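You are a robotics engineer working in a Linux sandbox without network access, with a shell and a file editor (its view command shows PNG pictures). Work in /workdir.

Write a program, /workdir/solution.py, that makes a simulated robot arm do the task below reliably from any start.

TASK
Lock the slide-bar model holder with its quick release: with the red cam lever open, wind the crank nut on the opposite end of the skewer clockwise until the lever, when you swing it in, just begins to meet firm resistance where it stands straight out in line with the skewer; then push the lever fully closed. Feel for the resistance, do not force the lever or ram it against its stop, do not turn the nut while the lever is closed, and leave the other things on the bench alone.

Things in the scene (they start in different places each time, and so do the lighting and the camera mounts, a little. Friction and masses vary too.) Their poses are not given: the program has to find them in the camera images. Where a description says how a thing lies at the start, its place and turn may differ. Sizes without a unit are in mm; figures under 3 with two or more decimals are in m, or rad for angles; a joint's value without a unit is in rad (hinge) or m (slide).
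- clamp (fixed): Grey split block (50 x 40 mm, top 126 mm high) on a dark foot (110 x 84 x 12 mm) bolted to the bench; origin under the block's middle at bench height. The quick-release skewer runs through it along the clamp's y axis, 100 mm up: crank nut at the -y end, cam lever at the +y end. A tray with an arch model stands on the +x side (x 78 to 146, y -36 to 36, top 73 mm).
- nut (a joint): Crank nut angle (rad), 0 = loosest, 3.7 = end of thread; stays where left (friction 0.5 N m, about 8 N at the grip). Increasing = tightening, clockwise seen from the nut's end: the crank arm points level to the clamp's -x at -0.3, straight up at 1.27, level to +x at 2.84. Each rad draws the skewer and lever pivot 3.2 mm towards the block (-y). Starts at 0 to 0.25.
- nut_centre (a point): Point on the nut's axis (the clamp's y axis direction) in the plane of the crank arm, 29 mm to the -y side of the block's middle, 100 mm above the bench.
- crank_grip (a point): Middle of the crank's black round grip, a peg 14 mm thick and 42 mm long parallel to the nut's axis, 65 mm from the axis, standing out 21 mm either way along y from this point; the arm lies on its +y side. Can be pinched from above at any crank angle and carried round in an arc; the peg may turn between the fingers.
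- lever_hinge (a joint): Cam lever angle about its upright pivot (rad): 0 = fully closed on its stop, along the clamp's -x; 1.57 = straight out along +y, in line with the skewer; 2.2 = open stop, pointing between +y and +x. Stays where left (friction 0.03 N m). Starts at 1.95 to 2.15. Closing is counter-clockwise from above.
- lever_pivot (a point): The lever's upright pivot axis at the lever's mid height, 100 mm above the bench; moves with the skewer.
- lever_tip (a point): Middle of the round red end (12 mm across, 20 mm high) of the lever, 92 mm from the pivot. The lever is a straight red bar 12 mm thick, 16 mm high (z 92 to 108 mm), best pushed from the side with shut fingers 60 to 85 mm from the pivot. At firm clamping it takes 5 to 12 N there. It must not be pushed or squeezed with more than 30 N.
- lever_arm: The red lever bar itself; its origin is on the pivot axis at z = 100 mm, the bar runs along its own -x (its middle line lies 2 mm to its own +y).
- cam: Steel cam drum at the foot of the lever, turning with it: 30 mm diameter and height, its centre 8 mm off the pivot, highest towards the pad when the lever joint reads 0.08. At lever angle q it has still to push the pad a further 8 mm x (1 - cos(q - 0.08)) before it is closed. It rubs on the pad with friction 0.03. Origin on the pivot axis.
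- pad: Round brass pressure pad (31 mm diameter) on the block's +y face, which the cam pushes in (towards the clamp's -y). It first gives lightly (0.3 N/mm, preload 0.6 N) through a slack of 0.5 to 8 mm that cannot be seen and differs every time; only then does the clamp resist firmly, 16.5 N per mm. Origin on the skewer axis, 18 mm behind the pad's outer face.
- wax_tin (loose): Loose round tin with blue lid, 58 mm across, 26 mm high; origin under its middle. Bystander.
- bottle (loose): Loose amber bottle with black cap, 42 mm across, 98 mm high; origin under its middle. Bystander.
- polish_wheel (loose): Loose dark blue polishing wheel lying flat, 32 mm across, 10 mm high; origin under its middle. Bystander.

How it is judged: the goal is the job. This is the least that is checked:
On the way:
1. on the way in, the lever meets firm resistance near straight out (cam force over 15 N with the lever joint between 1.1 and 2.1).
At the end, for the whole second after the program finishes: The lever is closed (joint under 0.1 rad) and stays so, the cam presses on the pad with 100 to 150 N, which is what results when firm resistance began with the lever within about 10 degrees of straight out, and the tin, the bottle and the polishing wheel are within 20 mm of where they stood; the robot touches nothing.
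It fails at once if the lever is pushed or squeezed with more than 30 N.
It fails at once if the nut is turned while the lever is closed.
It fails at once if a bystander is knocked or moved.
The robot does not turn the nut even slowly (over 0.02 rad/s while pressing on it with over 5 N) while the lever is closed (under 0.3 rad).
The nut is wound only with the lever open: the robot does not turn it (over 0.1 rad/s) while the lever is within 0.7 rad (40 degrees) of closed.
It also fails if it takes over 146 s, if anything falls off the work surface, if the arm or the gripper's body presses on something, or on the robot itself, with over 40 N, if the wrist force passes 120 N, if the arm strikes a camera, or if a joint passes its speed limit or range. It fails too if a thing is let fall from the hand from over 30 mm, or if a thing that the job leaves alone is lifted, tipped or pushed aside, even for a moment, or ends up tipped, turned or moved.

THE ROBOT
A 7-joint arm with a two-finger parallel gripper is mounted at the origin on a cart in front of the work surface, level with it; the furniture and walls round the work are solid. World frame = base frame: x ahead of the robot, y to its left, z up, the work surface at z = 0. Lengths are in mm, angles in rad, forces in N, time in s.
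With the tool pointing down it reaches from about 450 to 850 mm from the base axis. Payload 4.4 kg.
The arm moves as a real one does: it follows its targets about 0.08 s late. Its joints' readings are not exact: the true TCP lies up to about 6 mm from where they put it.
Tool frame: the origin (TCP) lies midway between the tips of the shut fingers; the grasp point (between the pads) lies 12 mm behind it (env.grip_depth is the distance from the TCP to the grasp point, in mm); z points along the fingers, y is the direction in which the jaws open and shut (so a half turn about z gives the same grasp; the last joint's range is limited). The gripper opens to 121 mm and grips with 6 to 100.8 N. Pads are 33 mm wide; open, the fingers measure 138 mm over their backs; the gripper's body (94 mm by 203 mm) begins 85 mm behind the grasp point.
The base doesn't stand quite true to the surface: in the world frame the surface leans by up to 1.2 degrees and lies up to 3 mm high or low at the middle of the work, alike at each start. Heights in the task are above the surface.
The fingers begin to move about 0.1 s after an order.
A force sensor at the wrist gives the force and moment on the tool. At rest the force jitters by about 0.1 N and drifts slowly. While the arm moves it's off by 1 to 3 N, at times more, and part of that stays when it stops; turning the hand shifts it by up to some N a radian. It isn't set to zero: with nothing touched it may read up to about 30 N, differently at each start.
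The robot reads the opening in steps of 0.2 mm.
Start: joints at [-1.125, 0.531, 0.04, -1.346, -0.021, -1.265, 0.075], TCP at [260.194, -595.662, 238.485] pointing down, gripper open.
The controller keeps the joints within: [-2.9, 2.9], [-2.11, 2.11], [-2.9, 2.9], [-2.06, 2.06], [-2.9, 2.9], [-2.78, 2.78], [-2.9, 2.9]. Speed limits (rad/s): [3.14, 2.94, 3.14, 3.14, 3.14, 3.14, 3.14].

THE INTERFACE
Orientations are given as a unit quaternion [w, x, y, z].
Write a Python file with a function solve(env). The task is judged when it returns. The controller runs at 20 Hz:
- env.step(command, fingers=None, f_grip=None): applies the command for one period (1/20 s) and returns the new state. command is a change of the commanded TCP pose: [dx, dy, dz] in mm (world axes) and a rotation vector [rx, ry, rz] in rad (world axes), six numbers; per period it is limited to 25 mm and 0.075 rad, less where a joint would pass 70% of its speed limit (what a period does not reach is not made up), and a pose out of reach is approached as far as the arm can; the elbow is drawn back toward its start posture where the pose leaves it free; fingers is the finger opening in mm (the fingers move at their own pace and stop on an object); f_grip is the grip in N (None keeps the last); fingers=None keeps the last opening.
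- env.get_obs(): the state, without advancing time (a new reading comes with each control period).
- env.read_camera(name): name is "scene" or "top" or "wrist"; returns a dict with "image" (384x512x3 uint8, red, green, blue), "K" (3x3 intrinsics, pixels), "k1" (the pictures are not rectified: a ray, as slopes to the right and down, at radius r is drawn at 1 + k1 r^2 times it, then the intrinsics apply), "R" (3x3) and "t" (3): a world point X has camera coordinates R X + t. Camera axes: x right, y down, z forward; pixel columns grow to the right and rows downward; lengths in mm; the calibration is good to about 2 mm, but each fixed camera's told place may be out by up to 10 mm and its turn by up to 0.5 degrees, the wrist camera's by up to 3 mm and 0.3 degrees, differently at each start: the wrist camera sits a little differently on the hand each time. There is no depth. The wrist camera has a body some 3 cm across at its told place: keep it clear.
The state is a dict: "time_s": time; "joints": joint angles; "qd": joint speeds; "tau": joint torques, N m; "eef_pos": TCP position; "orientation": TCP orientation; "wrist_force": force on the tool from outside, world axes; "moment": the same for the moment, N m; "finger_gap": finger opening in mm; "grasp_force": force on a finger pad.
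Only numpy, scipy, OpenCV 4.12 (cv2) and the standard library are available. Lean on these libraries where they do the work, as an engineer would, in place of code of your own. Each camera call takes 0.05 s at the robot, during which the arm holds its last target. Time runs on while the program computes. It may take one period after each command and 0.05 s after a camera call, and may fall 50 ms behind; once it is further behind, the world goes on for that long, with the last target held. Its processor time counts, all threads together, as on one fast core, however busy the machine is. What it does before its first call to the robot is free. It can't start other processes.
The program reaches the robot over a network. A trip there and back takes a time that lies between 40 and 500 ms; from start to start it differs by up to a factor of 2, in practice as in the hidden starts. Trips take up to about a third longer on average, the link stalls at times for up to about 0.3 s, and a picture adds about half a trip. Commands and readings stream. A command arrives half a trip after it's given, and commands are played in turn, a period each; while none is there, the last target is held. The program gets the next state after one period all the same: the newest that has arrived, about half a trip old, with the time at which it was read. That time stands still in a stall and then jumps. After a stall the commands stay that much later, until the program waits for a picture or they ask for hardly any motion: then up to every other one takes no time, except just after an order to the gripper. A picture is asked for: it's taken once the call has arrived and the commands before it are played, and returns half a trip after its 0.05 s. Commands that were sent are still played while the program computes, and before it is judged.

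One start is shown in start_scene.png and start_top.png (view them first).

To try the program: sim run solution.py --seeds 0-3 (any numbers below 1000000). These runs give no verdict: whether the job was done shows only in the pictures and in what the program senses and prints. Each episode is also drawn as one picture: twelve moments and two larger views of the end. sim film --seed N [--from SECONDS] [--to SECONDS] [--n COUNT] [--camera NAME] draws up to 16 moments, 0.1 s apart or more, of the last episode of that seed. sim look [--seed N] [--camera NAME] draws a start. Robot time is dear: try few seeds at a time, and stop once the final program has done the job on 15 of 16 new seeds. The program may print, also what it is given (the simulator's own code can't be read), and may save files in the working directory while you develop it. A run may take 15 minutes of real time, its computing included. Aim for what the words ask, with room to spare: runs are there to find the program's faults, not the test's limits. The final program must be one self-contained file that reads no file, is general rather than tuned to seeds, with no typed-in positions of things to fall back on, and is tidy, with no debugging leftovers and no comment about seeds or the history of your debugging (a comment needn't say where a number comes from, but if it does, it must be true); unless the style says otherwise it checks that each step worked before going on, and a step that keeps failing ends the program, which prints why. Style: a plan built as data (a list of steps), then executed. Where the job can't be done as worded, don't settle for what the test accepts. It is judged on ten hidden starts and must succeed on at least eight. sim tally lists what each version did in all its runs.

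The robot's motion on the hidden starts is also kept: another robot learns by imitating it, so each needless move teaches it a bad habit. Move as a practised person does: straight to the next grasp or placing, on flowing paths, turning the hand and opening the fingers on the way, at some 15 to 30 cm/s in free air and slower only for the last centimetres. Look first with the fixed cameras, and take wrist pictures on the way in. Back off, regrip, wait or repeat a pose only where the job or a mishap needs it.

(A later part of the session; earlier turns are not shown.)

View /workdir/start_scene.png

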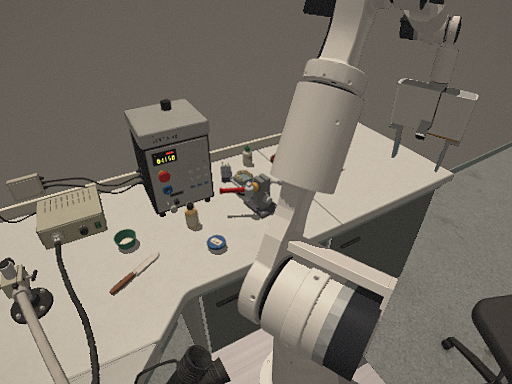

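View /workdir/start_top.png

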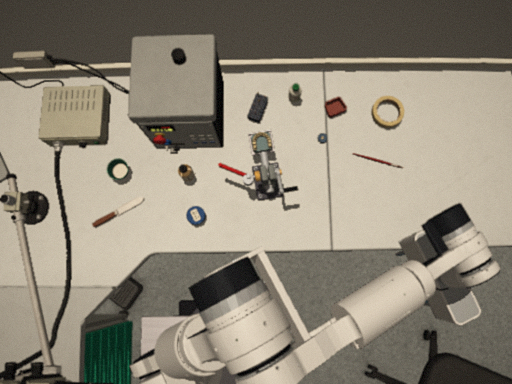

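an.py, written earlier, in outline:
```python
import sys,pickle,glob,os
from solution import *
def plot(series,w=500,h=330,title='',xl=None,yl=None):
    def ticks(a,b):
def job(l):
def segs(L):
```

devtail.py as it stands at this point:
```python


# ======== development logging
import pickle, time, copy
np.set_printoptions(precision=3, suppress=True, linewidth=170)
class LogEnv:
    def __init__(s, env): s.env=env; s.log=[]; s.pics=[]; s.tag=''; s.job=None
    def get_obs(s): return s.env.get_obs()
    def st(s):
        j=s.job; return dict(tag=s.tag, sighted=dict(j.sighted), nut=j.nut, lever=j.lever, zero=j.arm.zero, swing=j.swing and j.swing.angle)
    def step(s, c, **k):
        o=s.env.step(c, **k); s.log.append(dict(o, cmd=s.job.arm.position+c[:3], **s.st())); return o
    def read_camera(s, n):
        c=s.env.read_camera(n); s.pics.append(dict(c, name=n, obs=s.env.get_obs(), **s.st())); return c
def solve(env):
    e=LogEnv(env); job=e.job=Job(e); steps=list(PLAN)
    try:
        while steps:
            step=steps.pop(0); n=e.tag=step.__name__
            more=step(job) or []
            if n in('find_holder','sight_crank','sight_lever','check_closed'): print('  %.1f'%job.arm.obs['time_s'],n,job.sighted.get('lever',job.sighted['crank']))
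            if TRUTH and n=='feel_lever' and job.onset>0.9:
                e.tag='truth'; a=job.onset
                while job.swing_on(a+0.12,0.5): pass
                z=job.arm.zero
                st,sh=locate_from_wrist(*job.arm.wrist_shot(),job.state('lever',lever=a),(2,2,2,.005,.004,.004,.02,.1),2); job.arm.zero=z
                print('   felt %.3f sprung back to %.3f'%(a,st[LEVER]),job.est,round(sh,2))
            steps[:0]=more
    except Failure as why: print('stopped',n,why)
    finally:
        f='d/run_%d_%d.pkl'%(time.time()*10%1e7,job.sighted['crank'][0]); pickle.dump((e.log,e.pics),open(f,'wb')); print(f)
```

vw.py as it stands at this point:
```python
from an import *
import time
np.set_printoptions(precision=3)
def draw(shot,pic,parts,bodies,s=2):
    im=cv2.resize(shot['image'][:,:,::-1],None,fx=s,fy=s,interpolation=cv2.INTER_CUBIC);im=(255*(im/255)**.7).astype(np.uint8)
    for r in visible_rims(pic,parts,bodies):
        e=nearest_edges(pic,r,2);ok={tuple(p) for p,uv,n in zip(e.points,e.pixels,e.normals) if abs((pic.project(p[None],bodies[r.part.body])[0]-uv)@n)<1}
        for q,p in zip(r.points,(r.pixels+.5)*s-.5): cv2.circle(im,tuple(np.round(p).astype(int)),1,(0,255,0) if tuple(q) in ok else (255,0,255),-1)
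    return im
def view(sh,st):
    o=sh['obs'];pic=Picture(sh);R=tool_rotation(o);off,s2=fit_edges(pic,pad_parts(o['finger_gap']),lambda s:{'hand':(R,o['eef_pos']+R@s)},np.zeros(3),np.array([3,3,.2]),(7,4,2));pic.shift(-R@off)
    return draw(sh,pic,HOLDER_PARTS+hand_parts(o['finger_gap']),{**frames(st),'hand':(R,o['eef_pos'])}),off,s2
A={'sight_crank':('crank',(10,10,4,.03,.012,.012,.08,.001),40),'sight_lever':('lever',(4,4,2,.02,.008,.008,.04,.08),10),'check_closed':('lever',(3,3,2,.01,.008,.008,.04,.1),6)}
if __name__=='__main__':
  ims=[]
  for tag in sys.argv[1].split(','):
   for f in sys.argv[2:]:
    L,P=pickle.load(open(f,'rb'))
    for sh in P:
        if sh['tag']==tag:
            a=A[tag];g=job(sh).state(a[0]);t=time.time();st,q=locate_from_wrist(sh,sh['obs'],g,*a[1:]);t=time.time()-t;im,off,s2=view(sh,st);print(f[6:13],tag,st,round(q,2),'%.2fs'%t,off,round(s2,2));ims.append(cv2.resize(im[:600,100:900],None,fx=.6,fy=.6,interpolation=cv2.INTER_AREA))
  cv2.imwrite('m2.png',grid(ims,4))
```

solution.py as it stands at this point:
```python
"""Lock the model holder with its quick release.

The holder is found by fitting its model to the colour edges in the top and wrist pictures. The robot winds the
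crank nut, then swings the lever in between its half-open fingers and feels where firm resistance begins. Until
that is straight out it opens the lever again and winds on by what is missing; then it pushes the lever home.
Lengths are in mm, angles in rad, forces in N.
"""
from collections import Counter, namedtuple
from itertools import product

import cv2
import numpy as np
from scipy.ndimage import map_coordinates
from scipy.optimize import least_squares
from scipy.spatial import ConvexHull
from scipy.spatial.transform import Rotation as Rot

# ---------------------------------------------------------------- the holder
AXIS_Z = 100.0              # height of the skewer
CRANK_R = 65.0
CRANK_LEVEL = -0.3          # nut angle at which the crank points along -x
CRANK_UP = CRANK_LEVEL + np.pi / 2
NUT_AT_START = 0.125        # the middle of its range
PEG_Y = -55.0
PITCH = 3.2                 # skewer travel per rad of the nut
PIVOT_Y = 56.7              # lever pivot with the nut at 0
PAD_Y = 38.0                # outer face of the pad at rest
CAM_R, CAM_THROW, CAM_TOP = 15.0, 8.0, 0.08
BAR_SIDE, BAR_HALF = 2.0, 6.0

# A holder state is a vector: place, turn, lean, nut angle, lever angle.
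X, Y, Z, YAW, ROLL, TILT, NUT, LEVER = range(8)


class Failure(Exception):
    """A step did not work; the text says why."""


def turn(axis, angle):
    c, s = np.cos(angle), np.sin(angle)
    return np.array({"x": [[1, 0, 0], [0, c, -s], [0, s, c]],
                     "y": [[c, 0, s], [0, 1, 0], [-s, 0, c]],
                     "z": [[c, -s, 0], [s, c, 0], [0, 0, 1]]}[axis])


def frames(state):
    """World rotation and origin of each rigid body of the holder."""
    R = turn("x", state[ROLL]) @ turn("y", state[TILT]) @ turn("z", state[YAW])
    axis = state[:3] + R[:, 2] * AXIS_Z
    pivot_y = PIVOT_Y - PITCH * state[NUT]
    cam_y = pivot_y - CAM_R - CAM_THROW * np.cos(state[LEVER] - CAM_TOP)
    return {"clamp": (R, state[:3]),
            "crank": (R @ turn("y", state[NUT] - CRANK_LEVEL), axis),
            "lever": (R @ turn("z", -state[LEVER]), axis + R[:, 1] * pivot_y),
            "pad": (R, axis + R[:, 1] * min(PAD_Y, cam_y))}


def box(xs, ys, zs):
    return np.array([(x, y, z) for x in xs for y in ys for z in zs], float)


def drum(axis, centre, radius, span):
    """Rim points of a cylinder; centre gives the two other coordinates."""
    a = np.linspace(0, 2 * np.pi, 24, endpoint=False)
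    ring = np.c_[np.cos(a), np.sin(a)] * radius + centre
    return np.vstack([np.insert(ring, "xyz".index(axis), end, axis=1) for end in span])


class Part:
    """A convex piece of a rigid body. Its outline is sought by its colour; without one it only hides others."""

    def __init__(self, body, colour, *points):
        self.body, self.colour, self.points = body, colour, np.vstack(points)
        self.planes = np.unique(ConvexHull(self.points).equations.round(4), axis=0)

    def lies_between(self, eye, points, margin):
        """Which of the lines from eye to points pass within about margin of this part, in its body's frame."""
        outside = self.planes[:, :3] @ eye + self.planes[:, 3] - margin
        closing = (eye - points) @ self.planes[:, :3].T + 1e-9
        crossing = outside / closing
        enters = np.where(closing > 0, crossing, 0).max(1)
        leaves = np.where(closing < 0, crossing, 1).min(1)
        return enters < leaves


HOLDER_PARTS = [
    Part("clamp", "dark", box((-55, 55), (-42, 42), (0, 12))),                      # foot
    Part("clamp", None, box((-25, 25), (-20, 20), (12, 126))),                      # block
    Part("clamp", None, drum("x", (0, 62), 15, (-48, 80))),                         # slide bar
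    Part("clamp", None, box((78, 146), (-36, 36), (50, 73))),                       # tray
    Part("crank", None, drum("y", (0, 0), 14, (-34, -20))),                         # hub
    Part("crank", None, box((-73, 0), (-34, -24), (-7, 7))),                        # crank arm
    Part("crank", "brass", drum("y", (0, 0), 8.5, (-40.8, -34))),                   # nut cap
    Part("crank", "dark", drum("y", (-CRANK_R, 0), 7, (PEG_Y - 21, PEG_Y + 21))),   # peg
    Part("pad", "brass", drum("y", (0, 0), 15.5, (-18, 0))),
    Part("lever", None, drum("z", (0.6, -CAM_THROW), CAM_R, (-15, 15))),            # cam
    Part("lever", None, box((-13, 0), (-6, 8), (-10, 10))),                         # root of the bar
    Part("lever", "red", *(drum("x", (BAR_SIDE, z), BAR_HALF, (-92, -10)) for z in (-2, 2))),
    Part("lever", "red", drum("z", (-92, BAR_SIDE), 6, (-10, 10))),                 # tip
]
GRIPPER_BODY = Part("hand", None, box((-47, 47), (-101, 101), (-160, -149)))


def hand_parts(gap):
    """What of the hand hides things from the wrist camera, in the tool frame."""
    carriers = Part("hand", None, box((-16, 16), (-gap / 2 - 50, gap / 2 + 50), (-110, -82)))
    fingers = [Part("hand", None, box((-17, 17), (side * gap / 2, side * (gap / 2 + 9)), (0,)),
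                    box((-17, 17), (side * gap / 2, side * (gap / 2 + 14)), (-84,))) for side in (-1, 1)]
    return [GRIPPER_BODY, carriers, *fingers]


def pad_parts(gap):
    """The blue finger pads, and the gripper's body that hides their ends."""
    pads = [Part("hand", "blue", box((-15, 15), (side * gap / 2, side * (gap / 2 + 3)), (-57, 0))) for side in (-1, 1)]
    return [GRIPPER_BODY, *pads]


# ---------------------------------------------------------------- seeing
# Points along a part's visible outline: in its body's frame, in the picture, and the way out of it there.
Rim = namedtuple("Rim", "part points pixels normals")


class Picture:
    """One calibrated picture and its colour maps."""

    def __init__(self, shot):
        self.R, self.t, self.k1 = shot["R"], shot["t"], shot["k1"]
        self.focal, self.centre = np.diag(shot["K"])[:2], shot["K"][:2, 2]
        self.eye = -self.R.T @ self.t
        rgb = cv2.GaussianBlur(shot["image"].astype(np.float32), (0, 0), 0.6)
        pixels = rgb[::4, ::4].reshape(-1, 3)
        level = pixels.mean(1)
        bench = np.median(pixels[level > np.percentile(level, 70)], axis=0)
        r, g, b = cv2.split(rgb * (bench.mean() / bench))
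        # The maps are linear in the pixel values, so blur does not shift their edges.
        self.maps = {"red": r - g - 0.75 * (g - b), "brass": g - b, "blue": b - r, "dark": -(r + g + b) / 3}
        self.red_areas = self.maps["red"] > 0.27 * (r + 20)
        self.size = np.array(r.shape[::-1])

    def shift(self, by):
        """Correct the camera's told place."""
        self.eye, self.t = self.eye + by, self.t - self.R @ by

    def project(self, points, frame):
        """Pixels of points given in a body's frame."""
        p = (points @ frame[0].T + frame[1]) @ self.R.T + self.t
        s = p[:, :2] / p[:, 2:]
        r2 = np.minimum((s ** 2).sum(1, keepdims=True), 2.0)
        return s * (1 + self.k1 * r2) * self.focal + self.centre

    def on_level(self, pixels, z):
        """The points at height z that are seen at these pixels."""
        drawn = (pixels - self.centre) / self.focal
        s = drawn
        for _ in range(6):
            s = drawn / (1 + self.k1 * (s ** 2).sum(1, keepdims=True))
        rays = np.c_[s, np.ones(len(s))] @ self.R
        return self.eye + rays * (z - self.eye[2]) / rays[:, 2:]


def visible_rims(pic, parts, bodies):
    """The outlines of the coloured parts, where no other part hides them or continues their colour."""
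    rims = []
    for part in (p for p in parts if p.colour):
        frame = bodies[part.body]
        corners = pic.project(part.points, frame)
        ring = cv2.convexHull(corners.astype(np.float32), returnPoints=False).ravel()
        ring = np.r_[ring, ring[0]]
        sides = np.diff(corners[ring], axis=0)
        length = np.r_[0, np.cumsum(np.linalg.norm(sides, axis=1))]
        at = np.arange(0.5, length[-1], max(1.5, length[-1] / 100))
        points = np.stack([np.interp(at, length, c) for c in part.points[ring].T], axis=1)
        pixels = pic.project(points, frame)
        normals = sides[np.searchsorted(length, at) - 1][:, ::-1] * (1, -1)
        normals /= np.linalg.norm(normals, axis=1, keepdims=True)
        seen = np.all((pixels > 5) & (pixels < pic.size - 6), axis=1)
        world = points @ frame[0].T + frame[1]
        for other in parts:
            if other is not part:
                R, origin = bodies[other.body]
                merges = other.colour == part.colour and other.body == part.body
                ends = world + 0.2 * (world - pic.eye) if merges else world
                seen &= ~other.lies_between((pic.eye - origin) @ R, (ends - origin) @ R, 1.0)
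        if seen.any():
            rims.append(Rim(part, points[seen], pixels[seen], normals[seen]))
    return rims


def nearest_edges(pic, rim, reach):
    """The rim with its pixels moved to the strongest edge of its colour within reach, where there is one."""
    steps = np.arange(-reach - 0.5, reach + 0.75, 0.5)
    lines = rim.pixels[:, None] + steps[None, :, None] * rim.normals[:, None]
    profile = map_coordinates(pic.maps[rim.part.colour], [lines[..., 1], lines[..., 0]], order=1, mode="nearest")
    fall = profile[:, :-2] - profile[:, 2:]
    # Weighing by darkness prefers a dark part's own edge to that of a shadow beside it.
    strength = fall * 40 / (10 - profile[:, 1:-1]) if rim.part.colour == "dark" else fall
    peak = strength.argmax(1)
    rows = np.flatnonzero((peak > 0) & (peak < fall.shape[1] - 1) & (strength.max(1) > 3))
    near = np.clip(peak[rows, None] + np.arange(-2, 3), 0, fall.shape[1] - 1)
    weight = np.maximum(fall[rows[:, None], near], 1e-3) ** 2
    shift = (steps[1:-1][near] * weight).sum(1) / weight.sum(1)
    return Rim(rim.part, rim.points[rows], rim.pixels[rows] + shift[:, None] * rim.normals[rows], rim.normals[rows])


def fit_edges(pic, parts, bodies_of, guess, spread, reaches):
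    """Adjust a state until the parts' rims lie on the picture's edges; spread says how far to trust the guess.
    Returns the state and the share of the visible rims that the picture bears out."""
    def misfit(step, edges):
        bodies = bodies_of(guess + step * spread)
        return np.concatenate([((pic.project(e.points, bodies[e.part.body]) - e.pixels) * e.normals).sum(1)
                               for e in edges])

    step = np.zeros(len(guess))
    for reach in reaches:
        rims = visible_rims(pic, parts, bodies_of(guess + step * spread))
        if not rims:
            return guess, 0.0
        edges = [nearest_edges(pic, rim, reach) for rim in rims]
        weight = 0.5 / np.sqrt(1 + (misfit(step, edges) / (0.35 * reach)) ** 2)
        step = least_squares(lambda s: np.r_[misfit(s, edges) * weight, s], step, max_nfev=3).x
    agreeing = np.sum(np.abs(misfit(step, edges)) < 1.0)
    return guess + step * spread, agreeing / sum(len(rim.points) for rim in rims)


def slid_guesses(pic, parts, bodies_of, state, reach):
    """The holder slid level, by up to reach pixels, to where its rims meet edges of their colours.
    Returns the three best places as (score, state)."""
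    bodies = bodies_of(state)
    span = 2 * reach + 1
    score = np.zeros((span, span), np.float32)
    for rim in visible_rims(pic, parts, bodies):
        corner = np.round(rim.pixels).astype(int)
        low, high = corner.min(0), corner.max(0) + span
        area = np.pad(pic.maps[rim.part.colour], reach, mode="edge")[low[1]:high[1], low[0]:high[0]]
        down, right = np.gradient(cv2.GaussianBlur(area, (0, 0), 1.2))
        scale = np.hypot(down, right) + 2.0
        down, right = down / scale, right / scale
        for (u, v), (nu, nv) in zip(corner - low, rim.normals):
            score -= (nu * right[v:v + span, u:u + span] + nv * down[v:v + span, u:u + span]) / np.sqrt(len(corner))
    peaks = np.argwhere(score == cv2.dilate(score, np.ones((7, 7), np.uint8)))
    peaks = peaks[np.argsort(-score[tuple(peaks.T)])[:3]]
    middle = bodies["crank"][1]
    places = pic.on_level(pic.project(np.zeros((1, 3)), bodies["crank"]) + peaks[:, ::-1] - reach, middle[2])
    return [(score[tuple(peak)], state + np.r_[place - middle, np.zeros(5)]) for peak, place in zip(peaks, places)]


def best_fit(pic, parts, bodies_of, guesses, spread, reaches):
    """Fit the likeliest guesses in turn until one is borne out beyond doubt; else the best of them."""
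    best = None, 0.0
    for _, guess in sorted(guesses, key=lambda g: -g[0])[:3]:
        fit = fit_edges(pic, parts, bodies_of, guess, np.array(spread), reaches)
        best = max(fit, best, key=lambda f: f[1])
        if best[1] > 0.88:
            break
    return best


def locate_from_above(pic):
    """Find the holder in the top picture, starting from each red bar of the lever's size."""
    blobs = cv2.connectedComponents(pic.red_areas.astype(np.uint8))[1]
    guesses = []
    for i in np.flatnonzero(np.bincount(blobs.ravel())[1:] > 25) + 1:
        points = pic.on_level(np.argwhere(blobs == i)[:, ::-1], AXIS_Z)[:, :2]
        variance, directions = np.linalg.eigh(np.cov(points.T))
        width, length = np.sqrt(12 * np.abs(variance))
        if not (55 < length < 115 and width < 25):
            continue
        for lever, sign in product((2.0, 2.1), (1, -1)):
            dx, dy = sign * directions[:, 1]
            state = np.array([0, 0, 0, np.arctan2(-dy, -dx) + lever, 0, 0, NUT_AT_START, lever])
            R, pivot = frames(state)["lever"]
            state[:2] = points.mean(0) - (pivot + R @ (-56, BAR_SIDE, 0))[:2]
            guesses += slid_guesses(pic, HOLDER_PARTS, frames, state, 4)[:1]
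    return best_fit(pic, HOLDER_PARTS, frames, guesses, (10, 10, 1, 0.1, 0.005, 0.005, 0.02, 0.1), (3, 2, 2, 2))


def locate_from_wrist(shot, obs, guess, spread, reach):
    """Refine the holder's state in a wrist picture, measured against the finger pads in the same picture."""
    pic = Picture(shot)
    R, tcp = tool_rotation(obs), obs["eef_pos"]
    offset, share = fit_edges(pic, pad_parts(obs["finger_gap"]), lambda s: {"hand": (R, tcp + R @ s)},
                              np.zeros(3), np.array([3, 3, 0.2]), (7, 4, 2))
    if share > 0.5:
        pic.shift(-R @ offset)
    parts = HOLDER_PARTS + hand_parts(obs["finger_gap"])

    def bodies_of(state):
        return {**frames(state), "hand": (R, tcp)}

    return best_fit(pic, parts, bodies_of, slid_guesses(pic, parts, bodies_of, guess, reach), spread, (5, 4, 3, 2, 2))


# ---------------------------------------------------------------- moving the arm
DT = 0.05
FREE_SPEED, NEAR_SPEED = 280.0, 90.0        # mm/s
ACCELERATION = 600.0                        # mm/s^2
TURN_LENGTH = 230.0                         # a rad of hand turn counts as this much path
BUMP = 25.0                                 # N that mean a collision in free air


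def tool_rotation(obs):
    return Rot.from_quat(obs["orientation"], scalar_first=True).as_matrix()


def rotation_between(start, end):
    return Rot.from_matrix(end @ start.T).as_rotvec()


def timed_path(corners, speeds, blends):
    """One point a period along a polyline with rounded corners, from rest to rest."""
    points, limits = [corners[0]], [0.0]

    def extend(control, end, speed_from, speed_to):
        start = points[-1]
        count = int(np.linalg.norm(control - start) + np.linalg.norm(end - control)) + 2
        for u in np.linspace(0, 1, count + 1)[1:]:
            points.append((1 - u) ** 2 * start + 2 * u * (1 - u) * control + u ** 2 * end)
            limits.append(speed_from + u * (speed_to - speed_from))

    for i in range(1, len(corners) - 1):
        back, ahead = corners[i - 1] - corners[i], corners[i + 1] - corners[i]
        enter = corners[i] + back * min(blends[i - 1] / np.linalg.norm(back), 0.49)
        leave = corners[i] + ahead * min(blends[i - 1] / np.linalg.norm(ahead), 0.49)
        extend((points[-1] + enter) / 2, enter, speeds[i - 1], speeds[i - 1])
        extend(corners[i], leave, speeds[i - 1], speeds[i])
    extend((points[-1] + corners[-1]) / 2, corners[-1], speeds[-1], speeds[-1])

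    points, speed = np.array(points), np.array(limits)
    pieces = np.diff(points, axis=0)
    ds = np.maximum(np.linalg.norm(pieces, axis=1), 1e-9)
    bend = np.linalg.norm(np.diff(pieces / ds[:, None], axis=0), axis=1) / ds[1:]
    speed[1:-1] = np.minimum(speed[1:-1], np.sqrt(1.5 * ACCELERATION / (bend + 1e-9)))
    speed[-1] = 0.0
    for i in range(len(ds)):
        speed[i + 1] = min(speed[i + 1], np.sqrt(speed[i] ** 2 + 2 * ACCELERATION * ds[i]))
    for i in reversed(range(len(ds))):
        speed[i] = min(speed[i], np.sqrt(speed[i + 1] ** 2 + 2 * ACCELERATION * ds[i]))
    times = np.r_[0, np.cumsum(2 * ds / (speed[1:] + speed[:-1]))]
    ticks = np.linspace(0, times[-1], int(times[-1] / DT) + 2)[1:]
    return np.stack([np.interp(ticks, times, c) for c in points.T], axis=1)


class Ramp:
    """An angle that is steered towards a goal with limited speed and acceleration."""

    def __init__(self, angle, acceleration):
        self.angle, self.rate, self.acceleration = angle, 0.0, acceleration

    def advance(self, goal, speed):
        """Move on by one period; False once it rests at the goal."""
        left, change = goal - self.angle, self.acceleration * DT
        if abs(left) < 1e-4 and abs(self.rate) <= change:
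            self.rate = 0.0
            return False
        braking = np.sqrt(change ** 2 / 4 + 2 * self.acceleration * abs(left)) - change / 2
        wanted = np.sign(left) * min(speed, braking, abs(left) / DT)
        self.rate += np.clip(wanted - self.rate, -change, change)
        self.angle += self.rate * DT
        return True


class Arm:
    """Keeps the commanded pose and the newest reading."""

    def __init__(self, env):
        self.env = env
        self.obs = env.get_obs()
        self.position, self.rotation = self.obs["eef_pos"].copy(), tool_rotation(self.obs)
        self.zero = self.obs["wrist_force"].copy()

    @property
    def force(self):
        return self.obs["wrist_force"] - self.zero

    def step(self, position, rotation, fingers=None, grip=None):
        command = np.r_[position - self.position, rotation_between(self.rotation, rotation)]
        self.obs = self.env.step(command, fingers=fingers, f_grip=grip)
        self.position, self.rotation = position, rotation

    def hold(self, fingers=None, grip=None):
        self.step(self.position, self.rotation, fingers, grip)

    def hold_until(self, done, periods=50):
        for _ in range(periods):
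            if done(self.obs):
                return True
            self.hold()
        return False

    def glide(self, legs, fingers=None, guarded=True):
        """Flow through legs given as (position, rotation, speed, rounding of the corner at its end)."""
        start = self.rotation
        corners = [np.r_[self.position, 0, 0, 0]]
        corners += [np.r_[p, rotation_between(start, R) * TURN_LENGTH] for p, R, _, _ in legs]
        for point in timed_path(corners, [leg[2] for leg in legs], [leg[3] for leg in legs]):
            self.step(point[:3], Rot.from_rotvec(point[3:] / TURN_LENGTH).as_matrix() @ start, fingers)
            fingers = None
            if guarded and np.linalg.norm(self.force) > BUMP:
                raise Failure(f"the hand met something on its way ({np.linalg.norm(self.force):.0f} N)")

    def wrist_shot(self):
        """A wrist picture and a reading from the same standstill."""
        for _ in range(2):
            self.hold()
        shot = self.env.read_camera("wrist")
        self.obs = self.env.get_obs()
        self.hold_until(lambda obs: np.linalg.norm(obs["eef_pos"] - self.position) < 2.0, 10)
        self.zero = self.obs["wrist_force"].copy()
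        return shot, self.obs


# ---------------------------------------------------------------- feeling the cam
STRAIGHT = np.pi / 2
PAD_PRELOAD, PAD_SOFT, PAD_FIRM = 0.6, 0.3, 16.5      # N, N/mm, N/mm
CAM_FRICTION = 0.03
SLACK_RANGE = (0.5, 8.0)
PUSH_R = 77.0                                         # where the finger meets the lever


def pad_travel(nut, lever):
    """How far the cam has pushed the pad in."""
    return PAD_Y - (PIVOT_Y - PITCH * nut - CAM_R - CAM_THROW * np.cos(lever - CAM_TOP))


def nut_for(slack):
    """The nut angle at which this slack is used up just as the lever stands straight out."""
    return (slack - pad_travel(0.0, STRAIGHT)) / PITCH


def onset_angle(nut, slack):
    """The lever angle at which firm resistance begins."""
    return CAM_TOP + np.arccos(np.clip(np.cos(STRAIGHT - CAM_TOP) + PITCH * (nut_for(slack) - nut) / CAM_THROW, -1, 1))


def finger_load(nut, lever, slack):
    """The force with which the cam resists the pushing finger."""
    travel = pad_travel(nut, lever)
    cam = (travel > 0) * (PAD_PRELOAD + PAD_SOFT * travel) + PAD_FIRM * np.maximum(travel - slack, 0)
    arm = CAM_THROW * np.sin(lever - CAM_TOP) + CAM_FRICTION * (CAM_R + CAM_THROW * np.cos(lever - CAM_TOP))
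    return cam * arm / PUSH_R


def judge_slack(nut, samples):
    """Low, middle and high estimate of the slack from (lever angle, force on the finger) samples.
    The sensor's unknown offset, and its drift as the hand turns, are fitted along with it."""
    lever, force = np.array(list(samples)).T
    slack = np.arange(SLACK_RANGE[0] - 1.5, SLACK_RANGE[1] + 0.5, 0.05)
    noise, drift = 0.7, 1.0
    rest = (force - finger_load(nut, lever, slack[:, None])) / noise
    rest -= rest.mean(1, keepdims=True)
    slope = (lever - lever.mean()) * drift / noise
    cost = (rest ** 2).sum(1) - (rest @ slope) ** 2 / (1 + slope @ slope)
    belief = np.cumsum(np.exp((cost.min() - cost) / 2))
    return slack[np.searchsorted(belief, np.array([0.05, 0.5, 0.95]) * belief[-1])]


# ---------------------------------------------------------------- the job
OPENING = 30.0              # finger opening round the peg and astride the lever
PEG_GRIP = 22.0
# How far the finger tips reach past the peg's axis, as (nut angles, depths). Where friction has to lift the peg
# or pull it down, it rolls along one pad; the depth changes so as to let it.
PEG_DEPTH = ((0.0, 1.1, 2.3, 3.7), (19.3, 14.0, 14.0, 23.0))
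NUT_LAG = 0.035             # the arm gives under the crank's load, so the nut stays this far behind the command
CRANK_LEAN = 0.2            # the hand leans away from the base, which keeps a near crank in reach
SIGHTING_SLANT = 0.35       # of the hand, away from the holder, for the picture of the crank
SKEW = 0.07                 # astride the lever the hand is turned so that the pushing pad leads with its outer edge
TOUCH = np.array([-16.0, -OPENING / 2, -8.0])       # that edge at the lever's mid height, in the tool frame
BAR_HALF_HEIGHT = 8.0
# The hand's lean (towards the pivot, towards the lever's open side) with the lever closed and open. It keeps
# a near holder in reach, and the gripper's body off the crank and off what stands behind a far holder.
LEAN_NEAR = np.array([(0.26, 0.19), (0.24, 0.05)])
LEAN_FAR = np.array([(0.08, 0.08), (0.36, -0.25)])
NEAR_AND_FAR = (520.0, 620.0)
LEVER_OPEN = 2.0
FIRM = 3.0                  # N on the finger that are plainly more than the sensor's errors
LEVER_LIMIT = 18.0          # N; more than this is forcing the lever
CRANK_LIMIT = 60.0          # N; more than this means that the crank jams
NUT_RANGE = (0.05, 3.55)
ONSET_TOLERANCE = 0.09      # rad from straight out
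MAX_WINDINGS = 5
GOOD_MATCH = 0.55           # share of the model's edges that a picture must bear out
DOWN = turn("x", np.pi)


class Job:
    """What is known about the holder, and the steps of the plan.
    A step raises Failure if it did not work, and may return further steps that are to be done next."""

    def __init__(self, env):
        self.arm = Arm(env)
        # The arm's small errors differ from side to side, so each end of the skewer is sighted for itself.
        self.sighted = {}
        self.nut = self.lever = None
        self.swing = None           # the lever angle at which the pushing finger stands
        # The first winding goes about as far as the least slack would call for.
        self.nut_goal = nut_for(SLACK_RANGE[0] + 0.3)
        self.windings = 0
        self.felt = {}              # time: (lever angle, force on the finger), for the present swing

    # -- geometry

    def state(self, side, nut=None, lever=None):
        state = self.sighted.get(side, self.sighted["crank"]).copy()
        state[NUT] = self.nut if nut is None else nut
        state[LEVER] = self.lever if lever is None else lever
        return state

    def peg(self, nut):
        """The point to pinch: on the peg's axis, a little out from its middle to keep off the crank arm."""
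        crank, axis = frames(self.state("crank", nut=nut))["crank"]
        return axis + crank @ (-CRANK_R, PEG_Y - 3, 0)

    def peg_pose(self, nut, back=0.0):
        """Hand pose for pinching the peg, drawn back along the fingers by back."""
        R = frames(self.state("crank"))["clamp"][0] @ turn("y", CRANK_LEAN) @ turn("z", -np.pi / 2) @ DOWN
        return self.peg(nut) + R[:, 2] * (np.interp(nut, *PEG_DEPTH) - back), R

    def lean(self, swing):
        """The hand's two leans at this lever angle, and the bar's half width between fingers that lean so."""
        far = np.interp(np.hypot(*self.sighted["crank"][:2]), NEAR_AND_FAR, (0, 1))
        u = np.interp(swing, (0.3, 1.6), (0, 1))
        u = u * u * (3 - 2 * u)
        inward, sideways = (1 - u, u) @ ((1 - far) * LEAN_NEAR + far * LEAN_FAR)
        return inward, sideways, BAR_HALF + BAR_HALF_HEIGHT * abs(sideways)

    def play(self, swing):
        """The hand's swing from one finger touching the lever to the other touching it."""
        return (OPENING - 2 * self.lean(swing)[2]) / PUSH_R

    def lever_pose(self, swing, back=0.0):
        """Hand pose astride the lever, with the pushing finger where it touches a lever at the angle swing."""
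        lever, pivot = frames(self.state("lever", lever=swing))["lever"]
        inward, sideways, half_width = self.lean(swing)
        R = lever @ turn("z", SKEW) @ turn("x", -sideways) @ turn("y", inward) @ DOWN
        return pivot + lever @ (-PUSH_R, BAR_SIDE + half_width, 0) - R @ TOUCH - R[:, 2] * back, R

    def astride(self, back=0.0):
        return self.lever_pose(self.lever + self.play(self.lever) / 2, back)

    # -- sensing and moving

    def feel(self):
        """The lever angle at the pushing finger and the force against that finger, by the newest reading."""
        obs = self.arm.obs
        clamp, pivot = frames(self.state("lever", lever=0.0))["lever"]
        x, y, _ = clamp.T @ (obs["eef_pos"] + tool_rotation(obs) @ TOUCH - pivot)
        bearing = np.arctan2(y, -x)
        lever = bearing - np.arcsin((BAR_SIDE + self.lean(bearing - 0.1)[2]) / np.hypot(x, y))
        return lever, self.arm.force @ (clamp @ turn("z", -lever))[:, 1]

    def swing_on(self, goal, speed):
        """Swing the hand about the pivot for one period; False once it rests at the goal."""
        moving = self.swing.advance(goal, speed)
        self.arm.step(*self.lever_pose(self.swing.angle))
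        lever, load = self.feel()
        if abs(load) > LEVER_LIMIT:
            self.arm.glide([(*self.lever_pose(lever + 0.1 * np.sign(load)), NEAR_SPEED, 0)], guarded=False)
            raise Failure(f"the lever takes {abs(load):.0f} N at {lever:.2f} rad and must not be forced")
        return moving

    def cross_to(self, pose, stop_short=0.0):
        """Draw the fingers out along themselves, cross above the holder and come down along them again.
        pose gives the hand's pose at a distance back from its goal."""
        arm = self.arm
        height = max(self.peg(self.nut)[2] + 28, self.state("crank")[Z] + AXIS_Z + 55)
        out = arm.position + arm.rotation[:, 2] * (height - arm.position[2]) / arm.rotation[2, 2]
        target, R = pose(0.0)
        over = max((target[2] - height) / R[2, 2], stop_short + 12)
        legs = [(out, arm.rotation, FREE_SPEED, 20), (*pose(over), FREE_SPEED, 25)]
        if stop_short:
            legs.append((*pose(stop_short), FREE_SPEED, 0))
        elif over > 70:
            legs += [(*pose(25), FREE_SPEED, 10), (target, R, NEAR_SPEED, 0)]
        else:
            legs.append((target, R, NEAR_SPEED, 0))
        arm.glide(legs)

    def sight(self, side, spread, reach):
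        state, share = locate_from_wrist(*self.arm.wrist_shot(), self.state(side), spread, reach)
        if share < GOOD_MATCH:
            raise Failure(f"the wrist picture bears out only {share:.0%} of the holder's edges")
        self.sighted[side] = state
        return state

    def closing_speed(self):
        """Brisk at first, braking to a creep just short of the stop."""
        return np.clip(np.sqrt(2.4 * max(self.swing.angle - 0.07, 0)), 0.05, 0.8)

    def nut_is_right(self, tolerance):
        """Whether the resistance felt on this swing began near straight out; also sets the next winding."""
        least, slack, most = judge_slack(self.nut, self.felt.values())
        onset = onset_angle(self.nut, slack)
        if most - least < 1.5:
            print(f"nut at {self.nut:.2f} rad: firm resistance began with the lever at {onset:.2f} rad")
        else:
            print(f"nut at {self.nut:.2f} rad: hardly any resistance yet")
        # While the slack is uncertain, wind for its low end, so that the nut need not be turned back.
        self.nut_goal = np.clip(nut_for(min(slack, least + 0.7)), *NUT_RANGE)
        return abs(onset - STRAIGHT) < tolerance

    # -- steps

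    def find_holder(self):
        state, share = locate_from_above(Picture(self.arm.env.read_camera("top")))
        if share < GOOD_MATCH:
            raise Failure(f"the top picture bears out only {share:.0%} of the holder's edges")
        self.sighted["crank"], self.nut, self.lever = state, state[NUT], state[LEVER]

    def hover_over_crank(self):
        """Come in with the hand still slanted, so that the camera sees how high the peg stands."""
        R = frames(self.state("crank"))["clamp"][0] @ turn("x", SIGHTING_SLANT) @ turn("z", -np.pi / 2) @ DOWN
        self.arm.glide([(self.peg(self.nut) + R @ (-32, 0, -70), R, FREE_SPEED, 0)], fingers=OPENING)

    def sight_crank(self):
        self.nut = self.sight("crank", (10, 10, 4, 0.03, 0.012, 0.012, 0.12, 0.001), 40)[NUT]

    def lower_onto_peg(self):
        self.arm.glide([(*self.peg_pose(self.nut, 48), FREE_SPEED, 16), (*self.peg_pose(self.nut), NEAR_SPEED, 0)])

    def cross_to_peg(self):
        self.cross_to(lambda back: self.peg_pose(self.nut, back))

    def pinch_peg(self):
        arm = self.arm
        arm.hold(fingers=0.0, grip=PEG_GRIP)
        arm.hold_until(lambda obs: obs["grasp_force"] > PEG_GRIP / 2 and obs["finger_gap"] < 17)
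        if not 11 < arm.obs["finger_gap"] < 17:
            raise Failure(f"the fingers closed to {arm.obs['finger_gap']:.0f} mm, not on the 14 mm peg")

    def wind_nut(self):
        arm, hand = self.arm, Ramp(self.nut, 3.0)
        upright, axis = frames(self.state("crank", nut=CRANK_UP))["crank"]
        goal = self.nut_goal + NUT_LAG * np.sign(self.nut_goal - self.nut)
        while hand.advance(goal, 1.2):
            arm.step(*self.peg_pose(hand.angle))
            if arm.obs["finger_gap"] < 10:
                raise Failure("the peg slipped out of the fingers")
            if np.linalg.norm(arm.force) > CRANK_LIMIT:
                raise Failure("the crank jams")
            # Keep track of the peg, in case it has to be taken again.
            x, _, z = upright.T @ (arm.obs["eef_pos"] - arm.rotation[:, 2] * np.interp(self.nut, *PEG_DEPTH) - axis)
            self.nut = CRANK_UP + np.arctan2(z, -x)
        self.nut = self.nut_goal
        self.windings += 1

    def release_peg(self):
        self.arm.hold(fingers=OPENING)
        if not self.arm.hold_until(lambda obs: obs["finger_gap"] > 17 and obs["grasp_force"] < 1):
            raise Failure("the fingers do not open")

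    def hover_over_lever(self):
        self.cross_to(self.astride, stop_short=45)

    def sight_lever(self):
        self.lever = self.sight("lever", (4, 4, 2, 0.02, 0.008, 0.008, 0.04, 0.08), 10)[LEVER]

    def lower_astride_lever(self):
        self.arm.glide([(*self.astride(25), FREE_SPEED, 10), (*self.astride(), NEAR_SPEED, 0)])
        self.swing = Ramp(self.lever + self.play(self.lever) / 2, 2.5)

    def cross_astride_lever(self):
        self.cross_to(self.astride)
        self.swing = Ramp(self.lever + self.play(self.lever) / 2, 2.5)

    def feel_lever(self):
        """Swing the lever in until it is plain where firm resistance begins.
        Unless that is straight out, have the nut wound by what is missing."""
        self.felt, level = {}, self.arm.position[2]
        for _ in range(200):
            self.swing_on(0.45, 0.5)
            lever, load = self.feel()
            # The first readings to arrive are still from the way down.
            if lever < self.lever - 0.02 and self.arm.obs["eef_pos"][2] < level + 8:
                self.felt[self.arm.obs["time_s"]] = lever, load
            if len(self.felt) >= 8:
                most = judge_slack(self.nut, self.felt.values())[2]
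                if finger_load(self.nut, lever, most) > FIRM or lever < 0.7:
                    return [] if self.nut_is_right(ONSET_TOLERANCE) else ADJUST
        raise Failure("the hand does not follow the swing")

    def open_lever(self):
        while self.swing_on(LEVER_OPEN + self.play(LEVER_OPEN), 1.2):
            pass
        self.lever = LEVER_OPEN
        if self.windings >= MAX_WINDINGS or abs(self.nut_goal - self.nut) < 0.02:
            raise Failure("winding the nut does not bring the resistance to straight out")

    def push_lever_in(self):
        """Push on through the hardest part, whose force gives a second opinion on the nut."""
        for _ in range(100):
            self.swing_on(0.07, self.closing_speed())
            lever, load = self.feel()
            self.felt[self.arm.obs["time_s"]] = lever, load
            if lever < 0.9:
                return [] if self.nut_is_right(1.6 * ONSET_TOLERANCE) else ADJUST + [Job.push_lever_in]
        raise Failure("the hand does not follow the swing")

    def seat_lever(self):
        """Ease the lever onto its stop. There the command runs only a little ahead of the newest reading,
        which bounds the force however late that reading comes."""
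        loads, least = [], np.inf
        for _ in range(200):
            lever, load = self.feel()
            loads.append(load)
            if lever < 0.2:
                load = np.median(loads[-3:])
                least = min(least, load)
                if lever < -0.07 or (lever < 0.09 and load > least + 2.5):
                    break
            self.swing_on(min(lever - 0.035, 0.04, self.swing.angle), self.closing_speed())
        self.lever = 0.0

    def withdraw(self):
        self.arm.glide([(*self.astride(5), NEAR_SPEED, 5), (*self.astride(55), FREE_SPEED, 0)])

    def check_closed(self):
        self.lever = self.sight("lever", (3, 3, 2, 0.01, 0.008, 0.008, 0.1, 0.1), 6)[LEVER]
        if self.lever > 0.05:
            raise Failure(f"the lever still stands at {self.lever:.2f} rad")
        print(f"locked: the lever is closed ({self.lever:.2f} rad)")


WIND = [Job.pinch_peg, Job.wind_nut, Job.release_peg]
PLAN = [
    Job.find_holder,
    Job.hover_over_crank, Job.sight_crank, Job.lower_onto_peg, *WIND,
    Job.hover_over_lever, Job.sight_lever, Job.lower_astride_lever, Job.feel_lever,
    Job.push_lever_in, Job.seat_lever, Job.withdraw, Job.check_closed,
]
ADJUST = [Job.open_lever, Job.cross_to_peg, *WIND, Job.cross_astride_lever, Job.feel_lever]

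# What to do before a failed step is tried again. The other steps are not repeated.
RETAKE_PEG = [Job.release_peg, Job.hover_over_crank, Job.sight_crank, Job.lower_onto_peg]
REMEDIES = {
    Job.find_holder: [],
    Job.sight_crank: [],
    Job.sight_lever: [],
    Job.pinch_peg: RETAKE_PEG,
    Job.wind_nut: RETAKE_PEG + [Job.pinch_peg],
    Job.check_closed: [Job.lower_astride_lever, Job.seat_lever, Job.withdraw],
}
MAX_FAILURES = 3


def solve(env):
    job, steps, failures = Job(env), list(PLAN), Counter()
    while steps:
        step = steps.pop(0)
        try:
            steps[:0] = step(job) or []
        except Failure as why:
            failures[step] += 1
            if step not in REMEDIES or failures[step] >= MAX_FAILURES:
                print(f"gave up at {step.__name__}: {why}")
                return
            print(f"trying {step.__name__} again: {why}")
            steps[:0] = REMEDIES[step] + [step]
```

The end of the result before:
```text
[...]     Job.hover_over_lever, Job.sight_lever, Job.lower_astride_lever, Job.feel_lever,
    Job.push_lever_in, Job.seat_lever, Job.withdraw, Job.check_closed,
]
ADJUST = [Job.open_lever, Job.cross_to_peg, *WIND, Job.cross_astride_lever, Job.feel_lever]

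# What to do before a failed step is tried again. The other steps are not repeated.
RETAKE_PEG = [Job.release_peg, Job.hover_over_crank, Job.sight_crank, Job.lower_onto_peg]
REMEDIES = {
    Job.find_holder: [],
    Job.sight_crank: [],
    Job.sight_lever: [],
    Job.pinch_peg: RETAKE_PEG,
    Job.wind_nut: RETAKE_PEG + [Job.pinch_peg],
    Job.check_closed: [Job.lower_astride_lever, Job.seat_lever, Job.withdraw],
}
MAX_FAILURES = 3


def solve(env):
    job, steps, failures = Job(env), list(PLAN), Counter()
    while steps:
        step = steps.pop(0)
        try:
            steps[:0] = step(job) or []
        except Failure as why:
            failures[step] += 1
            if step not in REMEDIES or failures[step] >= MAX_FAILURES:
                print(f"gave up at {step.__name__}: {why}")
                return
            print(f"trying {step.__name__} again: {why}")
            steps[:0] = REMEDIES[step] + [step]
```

```bash
cd /workdir; python3 - <<'E'
s=open('solution.py').read()
def rep(a,b):
    global s
    assert a in s,a
    s=s.replace(a,b)
rep('''    def hover_over_lever(self):''','''    def back_off_peg(self):
        arm = self.arm
        arm.glide([(arm.position - 45 * arm.rotation[:, 2], arm.rotation, NEAR_SPEED, 0)])

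    def hover_over_lever(self):''')
rep('[Job.release_peg, Job.hover_over_crank,','[Job.release_peg, Job.back_off_peg, Job.hover_over_crank,')
rep('''        self.lever = self.sight("lever", (3, 3, 2, 0.01, 0.008, 0.008, 0.1, 0.1), 6)[LEVER]
''','')
rep('(4, 4, 2, 0.02, 0.008, 0.008, 0.04, 0.08)','(4, 4, 2, 0.02, 0.008, 0.008, 0.06, 0.08)')
rep('Job.seat_lever, Job.withdraw, Job.check_closed,','Job.seat_lever, Job.withdraw, Job.sight_lever, Job.check_closed,')
rep('Job.seat_lever, Job.withdraw],','Job.seat_lever, Job.withdraw, Job.sight_lever],')
rep('({self.lever:.2f} rad)")\n\n','({abs(self.lever):.2f} rad from its stop)")\n\n')
open('solution.py','w').write(s)
open('inj.py','w').write(s+'''
_adv=Ramp.advance;_n={'wind':0,'seat':0}
def adv(self,goal,speed):
    if self.acceleration==3.0 and self.angle>0.7 and not _n['wind']:
        _n['wind']=1; raise Failure('injected slip')
    return _adv(self,goal,speed)
Ramp.advance=adv
def short_seat(self):
    while self.swing_on(0.11,0.5): pass
    self.lever=0.0
PLAN[PLAN.index(Job.seat_lever)]=short_seat
''')
E
sim run inj.py --seeds 9
```

```bash
cd /workdir; for s in $(seq 100 199); do f=$(sim look --seed $s --camera top | awk '{print $2}'); mv $f looks/top_$s.png; done; cat > tt2.py <<'E'
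from vw import *
D=pickle.load(open(glob.glob('d/start*')[0],'rb'));c=D['top'];out=[];ims=[]
for i in range(100,200):
    sh=dict(c,image=cv2.imread(f'looks/top_{i}.png')[:,:,::-1].copy());pic=Picture(sh);s,q=locate_from_above(pic)
    if s is None: print('MISS',i);continue
    u,v=pic.project(np.zeros((1,3)),frames(s)['crank'])[0].astype(int);out.append((q,i,*s[[0,1,3,7]]));ims.append(draw(sh,pic,HOLDER_PARTS,frames(s),3)[3*v-170:3*v+110,3*u-190:3*u+130])
A=np.array(out);k=np.argsort(A[:,0]);print(A[k[:8]],A.min(0),A.max(0));cv2.imwrite('m2.png',grid([ims[i] for i in k[:10]],5))
E
python3 tt2.py
```

View /workdir/m2.png

```text
seed 9: ran (40.07 s, 0.43 s of it while the program computed)
  peaks (forces smoothed over 0.04 s; joint_speed as a share of its limit): {'wrist_N': 56.33, 'joint_speed': 0.26}
  printed:
    trying wind_nut again: injected slip
    nut at 1.21 rad: firm resistance began with the lever at 1.23 rad
    nut at 2.03 rad: firm resistance began with the lever at 1.55 rad
    nut at 2.03 rad: firm resistance began with the lever at 1.54 rad
    trying check_closed again: the lever still stands at 0.08 rad
    locked: the lever is closed (0.04 rad from its stop)
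seed 9 drawn, picture: /workdir/pics/film_21_9.png
1 run
```

```text
[[   0.755  113.     532.921 -239.21    -0.169    2.015]
 [   0.782  117.     510.796 -266.065   -0.104    1.993]
 [   0.787  146.     512.694 -207.374    0.012    1.973]
 [   0.787  191.     522.999 -199.305    0.114    2.029]
 [   0.789  173.     434.585 -241.925   -0.242    2.141]
 [   0.796  176.     552.583 -309.484   -0.465    2.08 ]
 [   0.801  143.     529.985 -201.5     -0.107    2.032]
 [   0.824  182.     576.774 -204.503    0.196    2.131]] [   0.755  100.     412.879 -376.595   -0.501    1.943] [  1.    199.    603.536 -97.787   0.394   2.147]
```

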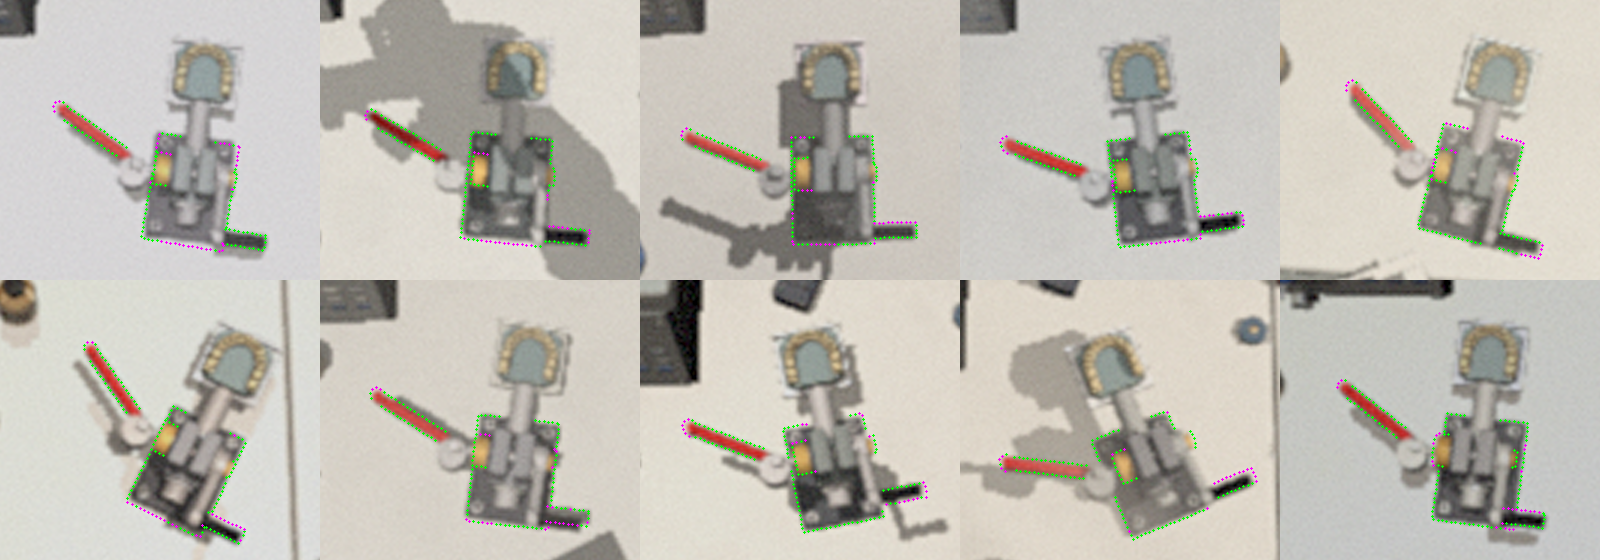

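```bash
cd /workdir; python3 - <<'E'
t=open('devtail.py').read()
t=t[:t.index('def solve')]+'''def solve(env):
    e=LogEnv(env); job=e.job=Job(e); steps=list(PLAN)
    try:
        while steps:
            step=steps.pop(0); n=e.tag=step.__name__
            try: steps[:0]=step(job) or []
            except Failure as why:
                print('FAIL',n,why)
                if step not in REMEDIES or len(e.pics)>9: return
                steps[:0]=REMEDIES[step]+[step]
            if n.startswith('sight'): print('  %.1f'%job.arm.obs['time_s'],n,job.sighted[n[6:]])
    finally:
        f='d/run_%d_%d.pkl'%(time.time()*10%1e7,job.sighted['crank'][0]); pickle.dump((e.log,e.pics),open(f,'wb')); print(f)
'''
open('logtail.py','w').write(t)
E
cat inj.py logtail.py > dev.py; sim run dev.py --seeds 9 | tee o.txt; f=$(grep -o 'd/run.*pkl' o.txt); sed -i "s/(4,4,2,.02,.008,.008,.04,.08)/(4,4,2,.02,.008,.008,.06,.08)/" vw.py; python3 vw.py sight_crank,sight_lever $f; python3 - $f <<'E'
from an import *
L,P=pickle.load(open(sys.argv[1],'rb'))
for t,ls in segs(L):
    print(t,'%.1f'%ls[0]['time_s'],'%.1f'%max(np.linalg.norm(l['wrist_force']-l['zero']) for l in ls))
    if t=='seat_lever': print(np.array([(*felt(l),l['swing']) for l in ls]).T)
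E
```

View /workdir/m2.png

```text
seed 9: ran (12.67 s, 0.28 s of it while the program computed)
  peaks (forces smoothed over 0.04 s; joint_speed as a share of its limit): {'wrist_N': 60.52, 'joint_speed': 0.24}
  printed:
      3.4 sight_crank [ 546.955 -253.973    0.755    0.315   -0.008   -0.018    0.011    2.006]
    FAIL wind_nut injected slip
      9.4 sight_crank [ 548.475 -252.171   -0.535    0.316   -0.014   -0.015    0.148    2.006]
    FAIL lower_onto_peg the hand met something on its way (49 N)
    d/run_2272585_548.pkl
seed 9 drawn, picture: /workdir/pics/film_22_9.png
1 run
2272585 sight_crank [ 546.964 -254.051    0.977    0.315   -0.006   -0.019    0.023    2.006] 0.95 0.06s [ 0.574  1.928 -0.017] 0.93
2272585 sight_crank [ 548.458 -252.143   -0.605    0.318   -0.013   -0.013    0.121    2.006] 0.6 0.13s [ 1.188  3.443 -0.023] 0.81
hover_over_crank 0.7 3.0
sight_crank 2.6 1.0
lower_onto_peg 3.5 1.6
pinch_peg 4.8 15.6
wind_nut 5.6 16.6
release_peg 6.3 30.8
back_off_peg 7.1 0.9
hover_over_crank 7.8 1.2
sight_crank 8.6 1.3
lower_onto_peg 9.6 49.3
```

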